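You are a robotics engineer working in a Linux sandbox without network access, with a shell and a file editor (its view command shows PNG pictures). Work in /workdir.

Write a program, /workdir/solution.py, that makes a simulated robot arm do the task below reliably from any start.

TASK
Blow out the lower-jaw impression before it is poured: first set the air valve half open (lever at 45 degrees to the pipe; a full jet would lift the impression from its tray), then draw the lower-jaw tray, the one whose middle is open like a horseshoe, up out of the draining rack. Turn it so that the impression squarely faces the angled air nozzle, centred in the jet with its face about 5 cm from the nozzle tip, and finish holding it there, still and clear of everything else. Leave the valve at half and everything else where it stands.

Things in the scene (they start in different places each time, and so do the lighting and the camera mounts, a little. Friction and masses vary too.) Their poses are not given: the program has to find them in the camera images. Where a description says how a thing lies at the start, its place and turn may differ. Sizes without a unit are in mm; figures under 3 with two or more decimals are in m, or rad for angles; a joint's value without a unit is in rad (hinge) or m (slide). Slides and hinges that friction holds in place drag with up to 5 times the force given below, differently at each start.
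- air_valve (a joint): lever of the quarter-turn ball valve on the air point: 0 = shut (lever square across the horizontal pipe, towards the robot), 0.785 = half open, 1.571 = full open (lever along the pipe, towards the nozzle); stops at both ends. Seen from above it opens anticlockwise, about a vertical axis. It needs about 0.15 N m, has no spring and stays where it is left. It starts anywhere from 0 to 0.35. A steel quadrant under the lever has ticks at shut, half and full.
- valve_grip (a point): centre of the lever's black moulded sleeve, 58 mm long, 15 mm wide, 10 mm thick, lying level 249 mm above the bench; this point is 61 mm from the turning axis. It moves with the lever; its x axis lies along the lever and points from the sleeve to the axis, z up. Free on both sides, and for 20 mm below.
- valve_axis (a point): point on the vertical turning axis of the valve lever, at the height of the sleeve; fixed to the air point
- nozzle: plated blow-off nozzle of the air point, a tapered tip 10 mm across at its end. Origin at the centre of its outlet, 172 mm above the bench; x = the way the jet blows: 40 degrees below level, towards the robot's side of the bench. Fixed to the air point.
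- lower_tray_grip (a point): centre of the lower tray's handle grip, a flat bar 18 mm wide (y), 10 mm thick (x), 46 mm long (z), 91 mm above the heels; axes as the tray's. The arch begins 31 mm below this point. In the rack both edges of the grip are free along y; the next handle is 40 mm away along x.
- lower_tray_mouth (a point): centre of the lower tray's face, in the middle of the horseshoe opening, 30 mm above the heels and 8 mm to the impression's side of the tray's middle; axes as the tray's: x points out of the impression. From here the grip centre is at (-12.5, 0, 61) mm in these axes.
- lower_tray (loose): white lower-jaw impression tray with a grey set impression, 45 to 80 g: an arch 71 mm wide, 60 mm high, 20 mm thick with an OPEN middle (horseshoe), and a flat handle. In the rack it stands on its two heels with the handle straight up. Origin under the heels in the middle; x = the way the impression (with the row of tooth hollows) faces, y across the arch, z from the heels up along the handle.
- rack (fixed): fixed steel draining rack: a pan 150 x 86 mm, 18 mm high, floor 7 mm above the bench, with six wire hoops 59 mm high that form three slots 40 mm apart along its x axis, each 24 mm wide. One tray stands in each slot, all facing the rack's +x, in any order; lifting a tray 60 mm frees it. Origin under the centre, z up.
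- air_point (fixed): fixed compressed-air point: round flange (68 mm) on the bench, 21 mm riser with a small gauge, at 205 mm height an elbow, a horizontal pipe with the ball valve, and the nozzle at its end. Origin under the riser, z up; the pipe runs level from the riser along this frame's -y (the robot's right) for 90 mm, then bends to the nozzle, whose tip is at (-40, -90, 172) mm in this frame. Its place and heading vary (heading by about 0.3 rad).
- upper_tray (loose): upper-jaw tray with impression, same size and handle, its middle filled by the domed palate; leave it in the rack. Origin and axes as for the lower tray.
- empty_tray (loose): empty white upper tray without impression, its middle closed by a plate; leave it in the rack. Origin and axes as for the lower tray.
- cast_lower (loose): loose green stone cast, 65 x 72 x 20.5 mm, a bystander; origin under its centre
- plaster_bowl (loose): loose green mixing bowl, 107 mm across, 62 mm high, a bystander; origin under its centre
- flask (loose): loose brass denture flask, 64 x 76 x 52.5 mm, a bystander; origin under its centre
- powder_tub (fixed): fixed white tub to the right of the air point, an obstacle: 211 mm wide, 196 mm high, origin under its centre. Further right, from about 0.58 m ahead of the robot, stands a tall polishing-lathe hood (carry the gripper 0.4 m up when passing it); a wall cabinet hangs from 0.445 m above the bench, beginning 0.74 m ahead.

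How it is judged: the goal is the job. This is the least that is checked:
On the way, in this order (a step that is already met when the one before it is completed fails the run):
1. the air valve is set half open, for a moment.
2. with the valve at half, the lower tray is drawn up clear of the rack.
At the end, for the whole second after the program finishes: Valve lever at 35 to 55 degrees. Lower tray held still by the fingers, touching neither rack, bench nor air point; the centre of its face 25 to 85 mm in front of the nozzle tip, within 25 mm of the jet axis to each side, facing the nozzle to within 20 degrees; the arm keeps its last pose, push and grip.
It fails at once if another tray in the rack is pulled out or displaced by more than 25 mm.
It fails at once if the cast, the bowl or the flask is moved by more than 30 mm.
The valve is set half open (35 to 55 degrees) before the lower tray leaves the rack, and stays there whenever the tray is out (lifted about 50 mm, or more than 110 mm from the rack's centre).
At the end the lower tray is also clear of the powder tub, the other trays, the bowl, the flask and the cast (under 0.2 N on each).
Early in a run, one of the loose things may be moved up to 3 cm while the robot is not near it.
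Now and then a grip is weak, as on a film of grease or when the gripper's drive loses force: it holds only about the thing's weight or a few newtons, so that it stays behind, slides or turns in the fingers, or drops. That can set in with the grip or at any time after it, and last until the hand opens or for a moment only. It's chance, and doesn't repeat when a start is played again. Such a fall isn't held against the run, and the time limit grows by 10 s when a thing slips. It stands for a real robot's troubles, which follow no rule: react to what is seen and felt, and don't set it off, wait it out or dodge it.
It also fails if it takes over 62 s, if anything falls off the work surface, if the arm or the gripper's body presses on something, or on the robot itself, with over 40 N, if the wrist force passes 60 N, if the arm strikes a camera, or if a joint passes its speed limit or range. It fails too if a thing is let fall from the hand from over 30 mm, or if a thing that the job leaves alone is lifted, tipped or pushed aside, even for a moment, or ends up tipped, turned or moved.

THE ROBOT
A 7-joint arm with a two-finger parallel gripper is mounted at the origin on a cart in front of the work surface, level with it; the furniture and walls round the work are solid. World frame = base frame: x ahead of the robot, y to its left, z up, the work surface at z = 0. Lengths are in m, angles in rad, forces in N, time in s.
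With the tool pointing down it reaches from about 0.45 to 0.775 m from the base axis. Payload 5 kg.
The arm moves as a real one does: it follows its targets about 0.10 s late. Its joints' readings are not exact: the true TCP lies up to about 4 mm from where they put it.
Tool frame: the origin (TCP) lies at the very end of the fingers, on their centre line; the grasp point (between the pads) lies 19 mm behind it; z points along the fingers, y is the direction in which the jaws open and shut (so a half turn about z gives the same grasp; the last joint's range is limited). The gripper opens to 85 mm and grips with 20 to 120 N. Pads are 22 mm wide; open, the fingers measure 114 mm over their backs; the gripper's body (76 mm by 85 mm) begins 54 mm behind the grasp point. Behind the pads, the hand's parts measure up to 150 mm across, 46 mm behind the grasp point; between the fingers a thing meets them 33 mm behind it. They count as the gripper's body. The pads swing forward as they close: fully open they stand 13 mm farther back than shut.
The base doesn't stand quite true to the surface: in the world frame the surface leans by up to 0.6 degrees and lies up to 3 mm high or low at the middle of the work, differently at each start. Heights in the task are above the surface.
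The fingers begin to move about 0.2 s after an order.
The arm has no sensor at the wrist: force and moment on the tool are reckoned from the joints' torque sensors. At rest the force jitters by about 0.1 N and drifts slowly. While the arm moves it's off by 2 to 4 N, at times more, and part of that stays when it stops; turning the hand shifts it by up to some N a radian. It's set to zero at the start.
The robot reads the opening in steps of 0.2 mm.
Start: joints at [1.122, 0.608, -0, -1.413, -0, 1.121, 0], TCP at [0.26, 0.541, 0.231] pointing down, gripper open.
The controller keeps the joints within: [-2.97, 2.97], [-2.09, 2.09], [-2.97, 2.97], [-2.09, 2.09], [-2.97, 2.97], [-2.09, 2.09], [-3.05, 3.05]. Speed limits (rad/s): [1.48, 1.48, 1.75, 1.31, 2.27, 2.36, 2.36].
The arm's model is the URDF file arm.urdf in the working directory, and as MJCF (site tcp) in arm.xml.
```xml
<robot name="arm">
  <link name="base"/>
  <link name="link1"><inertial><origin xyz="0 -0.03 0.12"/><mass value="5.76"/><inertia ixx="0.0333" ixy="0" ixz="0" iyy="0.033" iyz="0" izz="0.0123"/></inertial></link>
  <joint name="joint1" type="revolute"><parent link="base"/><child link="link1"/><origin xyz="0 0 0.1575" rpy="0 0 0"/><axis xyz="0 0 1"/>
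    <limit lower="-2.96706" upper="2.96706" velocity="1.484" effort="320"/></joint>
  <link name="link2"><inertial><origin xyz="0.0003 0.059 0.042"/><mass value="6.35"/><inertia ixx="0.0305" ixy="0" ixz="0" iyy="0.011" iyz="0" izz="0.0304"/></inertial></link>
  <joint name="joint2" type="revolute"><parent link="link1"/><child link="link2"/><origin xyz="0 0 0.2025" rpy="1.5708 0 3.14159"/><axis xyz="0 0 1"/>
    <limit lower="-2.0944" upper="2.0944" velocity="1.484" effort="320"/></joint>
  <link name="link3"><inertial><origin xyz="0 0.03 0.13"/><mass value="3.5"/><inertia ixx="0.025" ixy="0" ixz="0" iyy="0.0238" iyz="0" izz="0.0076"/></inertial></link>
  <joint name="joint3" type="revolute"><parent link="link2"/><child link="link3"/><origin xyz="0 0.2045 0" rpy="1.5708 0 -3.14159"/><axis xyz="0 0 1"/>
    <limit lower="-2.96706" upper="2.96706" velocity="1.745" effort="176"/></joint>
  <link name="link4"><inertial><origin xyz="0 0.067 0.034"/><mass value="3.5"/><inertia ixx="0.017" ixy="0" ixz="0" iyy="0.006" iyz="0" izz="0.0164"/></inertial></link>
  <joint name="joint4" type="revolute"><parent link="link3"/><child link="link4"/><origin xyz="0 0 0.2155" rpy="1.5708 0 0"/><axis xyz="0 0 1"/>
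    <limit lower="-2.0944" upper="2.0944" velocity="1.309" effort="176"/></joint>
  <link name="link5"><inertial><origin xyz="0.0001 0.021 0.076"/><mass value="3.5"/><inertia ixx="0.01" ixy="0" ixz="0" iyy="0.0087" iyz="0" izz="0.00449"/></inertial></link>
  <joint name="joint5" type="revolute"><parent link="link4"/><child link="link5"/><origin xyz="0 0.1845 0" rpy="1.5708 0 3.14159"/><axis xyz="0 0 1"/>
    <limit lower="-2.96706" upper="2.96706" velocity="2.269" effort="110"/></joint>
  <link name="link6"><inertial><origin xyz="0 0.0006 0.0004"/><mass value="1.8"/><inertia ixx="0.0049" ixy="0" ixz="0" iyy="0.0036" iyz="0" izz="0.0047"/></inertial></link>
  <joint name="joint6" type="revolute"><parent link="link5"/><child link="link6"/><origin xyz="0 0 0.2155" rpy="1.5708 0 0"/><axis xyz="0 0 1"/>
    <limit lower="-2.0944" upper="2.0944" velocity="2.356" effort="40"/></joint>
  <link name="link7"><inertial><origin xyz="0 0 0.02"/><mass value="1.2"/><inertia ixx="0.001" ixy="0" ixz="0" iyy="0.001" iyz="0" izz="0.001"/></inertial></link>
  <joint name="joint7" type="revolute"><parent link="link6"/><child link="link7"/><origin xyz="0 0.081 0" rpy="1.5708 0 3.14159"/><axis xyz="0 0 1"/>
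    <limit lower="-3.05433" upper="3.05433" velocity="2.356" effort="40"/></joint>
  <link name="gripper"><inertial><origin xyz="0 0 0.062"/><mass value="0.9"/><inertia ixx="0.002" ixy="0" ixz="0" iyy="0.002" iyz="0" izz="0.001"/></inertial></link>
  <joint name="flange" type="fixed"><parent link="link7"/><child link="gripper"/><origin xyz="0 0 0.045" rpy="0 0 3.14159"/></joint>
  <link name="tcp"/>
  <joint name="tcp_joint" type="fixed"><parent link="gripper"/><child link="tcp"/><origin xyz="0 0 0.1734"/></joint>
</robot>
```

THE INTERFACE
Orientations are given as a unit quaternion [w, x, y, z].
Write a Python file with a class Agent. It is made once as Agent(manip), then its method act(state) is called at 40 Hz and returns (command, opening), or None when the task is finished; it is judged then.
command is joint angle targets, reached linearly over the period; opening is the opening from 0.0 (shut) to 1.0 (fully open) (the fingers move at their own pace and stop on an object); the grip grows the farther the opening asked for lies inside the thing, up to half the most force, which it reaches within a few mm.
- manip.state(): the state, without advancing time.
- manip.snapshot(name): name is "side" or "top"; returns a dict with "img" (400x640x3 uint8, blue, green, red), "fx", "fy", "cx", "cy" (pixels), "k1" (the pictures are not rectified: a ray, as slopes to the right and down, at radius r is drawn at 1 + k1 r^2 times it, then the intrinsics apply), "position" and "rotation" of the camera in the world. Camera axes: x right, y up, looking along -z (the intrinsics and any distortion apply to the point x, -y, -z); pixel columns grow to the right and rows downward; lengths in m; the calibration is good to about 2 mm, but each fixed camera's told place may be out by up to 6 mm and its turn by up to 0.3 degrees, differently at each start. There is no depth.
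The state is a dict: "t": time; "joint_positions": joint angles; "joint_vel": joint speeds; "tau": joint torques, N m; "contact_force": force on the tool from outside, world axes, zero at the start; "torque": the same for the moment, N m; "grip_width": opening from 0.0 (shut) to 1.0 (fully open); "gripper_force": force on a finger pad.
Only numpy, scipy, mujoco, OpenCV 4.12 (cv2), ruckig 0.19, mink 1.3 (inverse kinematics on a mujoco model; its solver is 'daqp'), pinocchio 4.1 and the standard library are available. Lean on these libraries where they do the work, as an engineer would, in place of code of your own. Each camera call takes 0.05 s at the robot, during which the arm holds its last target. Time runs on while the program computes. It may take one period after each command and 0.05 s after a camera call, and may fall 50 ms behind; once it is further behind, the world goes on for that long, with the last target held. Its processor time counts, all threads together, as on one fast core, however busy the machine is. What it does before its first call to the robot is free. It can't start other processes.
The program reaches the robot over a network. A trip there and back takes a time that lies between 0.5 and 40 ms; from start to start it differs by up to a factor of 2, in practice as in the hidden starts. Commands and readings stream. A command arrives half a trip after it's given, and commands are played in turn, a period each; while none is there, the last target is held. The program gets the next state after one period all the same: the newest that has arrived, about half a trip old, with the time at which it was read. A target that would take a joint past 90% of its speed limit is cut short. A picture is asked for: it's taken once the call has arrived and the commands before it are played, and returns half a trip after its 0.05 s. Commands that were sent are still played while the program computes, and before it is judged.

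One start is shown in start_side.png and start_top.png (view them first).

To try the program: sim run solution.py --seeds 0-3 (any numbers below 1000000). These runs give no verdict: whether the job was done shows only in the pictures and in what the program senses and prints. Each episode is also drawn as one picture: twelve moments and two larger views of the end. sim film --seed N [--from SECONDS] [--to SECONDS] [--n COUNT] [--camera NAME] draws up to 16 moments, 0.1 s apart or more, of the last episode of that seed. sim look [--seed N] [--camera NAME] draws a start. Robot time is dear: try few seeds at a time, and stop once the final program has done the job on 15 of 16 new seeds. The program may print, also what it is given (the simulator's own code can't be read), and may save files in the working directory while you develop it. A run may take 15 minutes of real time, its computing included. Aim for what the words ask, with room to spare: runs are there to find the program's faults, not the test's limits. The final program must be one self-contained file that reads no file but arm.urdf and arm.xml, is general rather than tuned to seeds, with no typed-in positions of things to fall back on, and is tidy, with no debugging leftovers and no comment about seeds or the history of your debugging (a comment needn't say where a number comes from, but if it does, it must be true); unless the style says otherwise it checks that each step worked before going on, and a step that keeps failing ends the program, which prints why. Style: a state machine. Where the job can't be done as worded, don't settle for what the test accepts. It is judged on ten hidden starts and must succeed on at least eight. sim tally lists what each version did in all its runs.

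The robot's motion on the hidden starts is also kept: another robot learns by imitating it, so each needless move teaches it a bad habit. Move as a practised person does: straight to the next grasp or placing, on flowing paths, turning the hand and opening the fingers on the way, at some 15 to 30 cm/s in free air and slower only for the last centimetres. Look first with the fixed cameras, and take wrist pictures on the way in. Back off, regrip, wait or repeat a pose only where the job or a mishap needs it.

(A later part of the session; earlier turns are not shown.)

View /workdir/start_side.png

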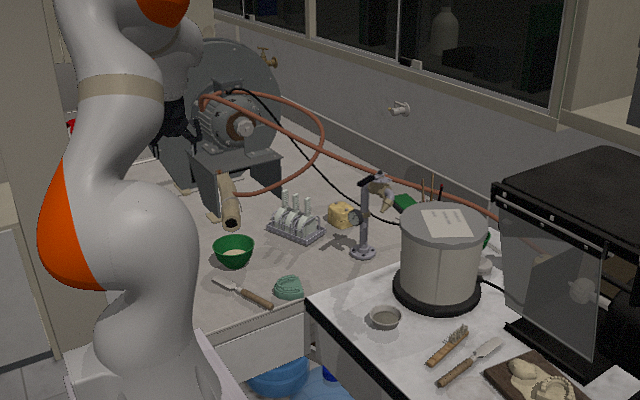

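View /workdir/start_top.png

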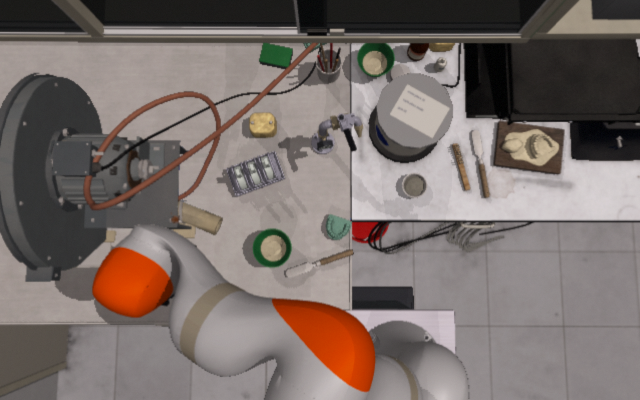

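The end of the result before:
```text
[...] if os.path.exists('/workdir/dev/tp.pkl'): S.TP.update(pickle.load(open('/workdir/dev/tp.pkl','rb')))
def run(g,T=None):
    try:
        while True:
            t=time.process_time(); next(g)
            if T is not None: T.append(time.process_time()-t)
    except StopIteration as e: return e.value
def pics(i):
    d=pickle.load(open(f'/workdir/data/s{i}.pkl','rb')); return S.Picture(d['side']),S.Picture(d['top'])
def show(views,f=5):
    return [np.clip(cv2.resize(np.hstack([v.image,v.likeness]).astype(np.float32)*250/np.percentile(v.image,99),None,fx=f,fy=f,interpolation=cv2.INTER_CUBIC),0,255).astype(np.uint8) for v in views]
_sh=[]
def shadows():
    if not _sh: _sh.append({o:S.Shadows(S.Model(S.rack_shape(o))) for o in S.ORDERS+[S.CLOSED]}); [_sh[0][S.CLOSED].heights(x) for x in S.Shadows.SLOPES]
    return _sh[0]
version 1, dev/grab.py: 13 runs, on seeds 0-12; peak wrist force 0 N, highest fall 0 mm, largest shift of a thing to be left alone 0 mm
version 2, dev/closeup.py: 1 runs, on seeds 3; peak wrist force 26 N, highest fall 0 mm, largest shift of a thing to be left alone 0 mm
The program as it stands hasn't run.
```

```bash
cd /workdir && cat -n solution.py | sed -n '730,792p;1096,1200p'; cat dev/closeup.py; cat dev/common.py; grep -n "def tile" -A12 dev/vis.py
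```

View /workdir/pics/film_14_3.png

```text
   730	            view.shadows = self.shadows[order]
   731	            yield from view.trace(Model(rack_shape(order), self.q))
   732	            likeness = np.einsum('hwml,mlc->hwc', view.layers(range(len(MATERIAL))), whole.colours)
   733	            yield
   734	            direct = np.maximum(view.normals @ directions.T + .1, 0) @ (whole.lamps[2:] @ LUMA)
   735	            wire, steel = (view.material == MATERIAL[name] for name in ('wire', 'steel'))
   736	            doubts = view.develop(direct[:, None] * np.c_[~(wire | steel), wire, steel]).clip(0)
   737	            edges = np.hypot(*np.gradient(likeness @ LUMA))
   738	            variance = 6 ** 2 + doubts ** 2 @ np.square((.15, .22, .18)) + (.22 * edges) ** 2
   739	            bright = (view.image - likeness) @ LUMA
   740	            # The camera's colour is coarser than its brightness, and part of a colour error only follows the latter.
   741	            off = (tint(view.image, .6) - tint(likeness, 1.1)).reshape(-1, 2)
   742	            follows = np.c_[np.ones(len(off)), blurred(bright, 1.1).ravel()]
   743	            off = np.linalg.norm(off - follows @ np.linalg.lstsq(follows, off)[0], axis=1).reshape(bright.shape)
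   744	            costs.append(2.5 * np.log1p(bright ** 2 / variance / 4) + .5 * np.log(variance)
   745	                         + 1.5 * np.log1p(off ** 2 / 2))
   746	            likenesses.append(likeness)
   747	            yield
   748	        telling = np.ptp(likenesses, axis=0).max(-1) > 3
   749	        return -np.array(costs)[:, telling].sum(1) * np.clip(whole.explained() / .55, 0, 1) ** 2
   750	
   751	
   752	def find_held_tray(pictures, earlier, hand, opening, tray):
   753	    """Where the tray sits between the fingers: it can slide along the pads and turn about the jaws' axis.
   754	
   755	    hand and tray are the expected poses. Returns the fit's quality and the tray's pose.
   756	    """
   757	    shifts = []
   758	    for picture in pictures:
   759	        shifts.append((yield from find_hand(picture, hand, opening))[1])
   760	    pivot = pose((hand @ (0, 0, -.01, 1))[:3], tray[:3, :3])
   761	    held = body(body(tray_shape('lower'), np.linalg.inv(pivot) @ tray), pivot, 'xzY')
   762	    model = Model(held + body(hand_shape(opening), hand))
   763	    around = pivot[:3, 3] + .1 * np.array(list(itertools.product((-1, 1), repeat=3)))
   764	    views = [View(p, model.corners(), s, margin=8, earlier=e) for p, s, e in zip(pictures, shifts, earlier)]
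   765	    quality = yield from fit(model, views, (.004, .01, .5), (1.5, 1.2, 1, .7, .6), shifts, .2)
   766	    return quality, model.frame(2)
   767	
   768	
   769	# ------------------------------------------------------------------------------------ moving
   770	
   771	class Arm:
   772	    """Inverse kinematics that keeps the elbow up and the joints within their ranges and speeds."""
   773	    SPEEDS = (1.48, 1.48, 1.75, 1.31, 2.27, 2.36, 2.36)
   774	
   775	    def __init__(self):
   776	        model = mujoco.MjModel.from_xml_path('arm.xml')
   777	        self.configuration = mink.Configuration(model)
   778	        self.tool = mink.FrameTask('tcp', 'site', position_cost=1, orientation_cost=.3, lm_damping=1e-3)
   779	        self.elbow = mink.PostureTask(model, cost=(0, 0, 3e-3, 0, 0, 0, 0), gain=.1)
   780	        self.elbow.set_target(np.zeros(7))
   781	        speeds = {f'joint{k + 1}': .85 * speed for k, speed in enumerate(self.SPEEDS)}
   782	        self.limits = [mink.ConfigurationLimit(model, min_distance_from_limits=.03), mink.VelocityLimit(model, speeds)]
   783	
   784	    def hand(self, q):
   785	        self.configuration.update(np.array(q))
   786	        return self.configuration.get_transform_frame_to_world('tcp', 'site').as_matrix()
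   787	
   788	    def step(self, q, hand):
   789	        """The joint angles one period on from q, on the way to the given pose."""
   790	        self.configuration.update(q)
   791	        self.tool.set_target(mink.SE3.from_matrix(hand))
   792	        speeds = mink.solve_ik(self.configuration, [self.tool, self.elbow], PERIOD, 'daqp', 1e-6, limits=self.limits)
  1096	    def grip_handle(self):
  1097	        yield from self.close_fingers(HANDLE_WIDTH - 9, np.eye(3)[:2], 3)
  1098	        if not self.holds(HANDLE_WIDTH):
  1099	            return self.setback('the fingers did not close on the handle', self.find_tray)
  1100	        self.in_hand = np.linalg.inv(handle_grasp())
  1101	        return self.draw_tray
  1102	
  1103	    def draw_tray(self):
  1104	        start = self.path.hand
  1105	        self.path.go((moved(start, .02 * UP), SLOW), (moved(start, .135 * UP), BRISK))
  1106	
  1107	        def drawn():
  1108	            if self.hand[2, 3] < start[2, 3] + .045:
  1109	                self.comply(np.eye(3)[:2], self.resting_force, 4)
  1110	            return not self.path.legs or not self.holds(HANDLE_WIDTH)
  1111	        yield from self.wait(drawn)
  1112	        if not self.holds(HANDLE_WIDTH):
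  1113	            return self.setback('the tray slipped out of the fingers', self.find_tray)
  1114	        return self.present_tray
  1115	
  1116	    def present_tray(self):
  1117	        # With the handle upright the wrist would come too near the shoulder, so the tray is rolled in the jet.
  1118	        air_point = self.air_point
  1119	        for roll in np.radians(np.arange(25, 80, 3)):
  1120	            goal = in_jet(air_point, roll) @ np.linalg.inv(self.in_hand)
  1121	            before = moved(goal, air_point[:3, :3] @ (-.04, .06, .035))
  1122	            if self.arm.reaches(goal) and self.arm.reaches(before):
  1123	                break
  1124	        else:
  1125	            raise Failure('the place in the jet is out of reach')
  1126	        before[:3, :3] = between(self.path.hand, goal, .82)[:3, :3]
  1127	        self.path.go((before, FAST), (goal, BRISK))
  1128	        yield from self.wait(lambda: self.path.still or not self.holds(HANDLE_WIDTH))
  1129	        if not self.holds(HANDLE_WIDTH):
  1130	            return self.setback('the tray slipped out of the fingers', self.find_tray)
  1131	        return self.check_tray
  1132	
  1133	    def check_tray(self):
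  1134	        yield from self.settle()
  1135	        pictures = self.picture('side'), self.picture('top')
  1136	        hand = self.hand
  1137	        quality, tray = finish(find_held_tray(pictures, self.first_pictures, hand, self.width, hand @ self.in_hand))
  1138	        return None
  1139	
  1140	    def find_tray(self):
  1141	        self.path.go()
  1142	        yield from self.settle()
  1143	        raise Failure('the tray is lost')
import sys; sys.path.insert(0,'/workdir/dev')
from mot import *
import pickle
class Agent:
    def __init__(s,manip):
        s.manip=manip; s.arm=Arm(); s.q=np.array(manip.state()['joint_positions']); s.p,s.R=s.arm.fk(s.q); s.op=1.; s.g=s.run(); s.log=[]; s.pics=[]; s.tag=''
    def act(s,st):
        s.s=st; s.log.append((s.tag,st,s.q.copy(),s.op))
        try: next(s.g)
        except StopIteration:
            pickle.dump((s.log,s.pics),open('data/close3.pkl','wb')); return None
        return s.q,s.op
    def go(s,legs,**k):
        for s.p,s.R in path(s.p,s.R,legs,**k):
            s.q=s.arm.ik(s.q,s.p,s.R); yield
    def goq(s,q,T):
        q0=s.q.copy()
        for u in np.linspace(0,1,int(T/DT)): s.q=q0+(q-q0)*(3*u*u-2*u**3); yield
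        s.p,s.R=s.arm.fk(s.q)
    def wait(s,T):
        for _ in range(int(T/DT)): yield
    def snap(s,cams=('side','top'),n=1):
        yield from s.wait(.35)
        s.pics.append((s.tag,s.s,{c:[s.manip.snapshot(c) for _ in range(n)] for c in cams}))
    def run(s):
        h=-.172; a0=.35; ax=np.array([.633,.31,0])+rz(h)@[0,-.0475,.249]
        def lev(a,up=0): return ax+rz(h+a)@[-.066,0,up-.014], rz(h+a)@ry(-.14)@DOWN
        print(s.R.round(2),lev(a0)[1].round(2))
        F=rz(0)
        s.op=.55; s.tag='to valve'
        yield from s.go([(*lev(a0,.06),.25),(*lev(a0),.1)])
        yield from s.snap()
        s.tag='close'; s.op=14/85; yield from s.wait(.8); yield from s.snap()
        s.tag='turn'; yield from s.go([(*lev(a),.05) for a in np.linspace(a0,.785,8)[1:]])
        yield from s.snap()
        s.tag='open'; s.op=.55; yield from s.wait(.4); yield from s.snap()
        A=rz(1.967); g=np.array([.493,.362,0])+A@[-.040+.0024-.0045,0,.098-.019+.003]; R=A@DOWN
        s.tag='to tray'
        yield from s.go([(*lev(.785,.05),.15),(g+[0,0,.2],R,.25),(g+[0,0,.06],R,.2),(g,R,.08)])
        yield from s.snap()
        s.tag='grip'; s.op=.1; yield from s.wait(.9); yield from s.snap()
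        s.tag='lift'; yield from s.go([(g+[0,0,.015],R,.08)]); yield from s.snap()
        yield from s.go([(g+[0,0,.14],R,.15)]); yield from s.snap()
        s.tag='present'
        A=rz(h); Rt=A@ry(-np.radians(40))@rx(-np.radians(30)); mouth=np.array([.633,.31,0])+A@[-.0783,-.09,.1399]; p=mouth+Rt@[-.0125,0,.061-.016]
        yield from s.go([(p+A@[-.05,.08,.04],Rt@DOWN,.2),(p,Rt@DOWN,.12)]); yield from s.snap()
        yield from s.go([(p+A@[-.05,.03,.04],Rt@DOWN,.2),(np.array([.46,.2,.5]),DOWN,.25)])
        s.tag='show'
        cam=s.manip.snapshot('side'); C=cam['position']; Rc=Rot.from_quat(cam['rotation'],scalar_first=True).as_matrix()
        c=C+Rc@[0,-.03,-.33]; back=(C-c)/np.linalg.norm(C-c); z=np.array([0,0,1.])-back*back[2]; z/=np.linalg.norm(z); B=np.c_[back,np.cross(z,back),z]
        q=s.arm.ik(s.q+[-1.9,0,0,0,0,0,0],c+z*.04,B@DOWN,100); print(q,s.arm.fk(q)[0],c+z*.04)
        q[6]=-2.4; yield from s.goq(q,4.)
        for a in np.arange(-2.4,2.5,np.pi/4):
            q=q.copy(); q[6]=a; yield from s.goq(q,.7); yield from s.snap(('side',),2)
import pickle, glob, numpy as np, cv2
from scipy.spatial.transform import Rotation as Rot
class Cam:
    def __init__(s,d):
        s.__dict__.update(d); s.R=Rot.from_quat(d['rotation'],scalar_first=True).as_matrix(); s.p=np.array(d['position'])
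    def proj(s,P):
        c=(np.asarray(P,float)-s.p)@s.R
        u=c[...,0]/-c[...,2]; v=c[...,1]/c[...,2]
        k=1+s.k1*(u*u+v*v)
        return np.stack([s.cx+s.fx*u*k,s.cy+s.fy*v*k],-1)
    def ray(s,px):
        px=np.asarray(px,float); d=np.stack([(px[...,0]-s.cx)/s.fx,(px[...,1]-s.cy)/s.fy],-1); u=d.copy()
        for _ in range(8): u=d/(1+s.k1*(u*u).sum(-1,keepdims=True))
        return np.stack([u[...,0],-u[...,1],-np.ones_like(u[...,0])],-1)@s.R.T
    def at(s,px,z):
        r=s.ray(px); return s.p+r*((z-s.p[2])/r[...,2:])
def load(i):
    d=pickle.load(open(f'/workdir/data/s{i}.pkl','rb'))
    out=[]
    for c in ('side','top'):
        cam=Cam(d[c][0]); cam.avg=np.mean([x['img'].astype(np.float32) for x in d[c]],0); out.append(cam)
    return out
113:def tile(L,n):
114-    h=max(a.shape[0] for a in L); w=max(a.shape[1] for a in L)
115-    L=[cv2.copyMakeBorder(a,0,h-a.shape[0],0,w-a.shape[1],0) for a in L]; L+=[L[0]*0]*(-len(L)%n)
116-    return np.vstack([np.hstack(L[k:k+n]) for k in range(0,len(L),n)])
117-def plan_view(cam,img,z,step=.0025):
118-    x=np.arange(.35,.72,step); y=np.arange(-.1,.6,step)
119-    G=np.stack(np.meshgrid(x,y,[z],indexing='ij'),-1)[:,:,0]
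120-    return cv2.remap(img,cam.proj(G).astype(np.float32),None,cv2.INTER_LINEAR),G
121-def bar_kernel(length,width,rim,a,step=.0025):
122-    n=int((np.hypot(length,width)/2+rim)/step)+1; x,y=np.mgrid[-n:n+1,-n:n+1]*step
123-    out=np.maximum(abs(x*np.cos(a)+y*np.sin(a))-length/2,abs(y*np.cos(a)-x*np.sin(a))-width/2)
124-    i=np.clip(.5-out/step,0,1); o=np.clip(.5-(out-rim)/step,0,1)-i
125-    return (i/i.sum()-o/o.sum()).astype(np.float32)
```

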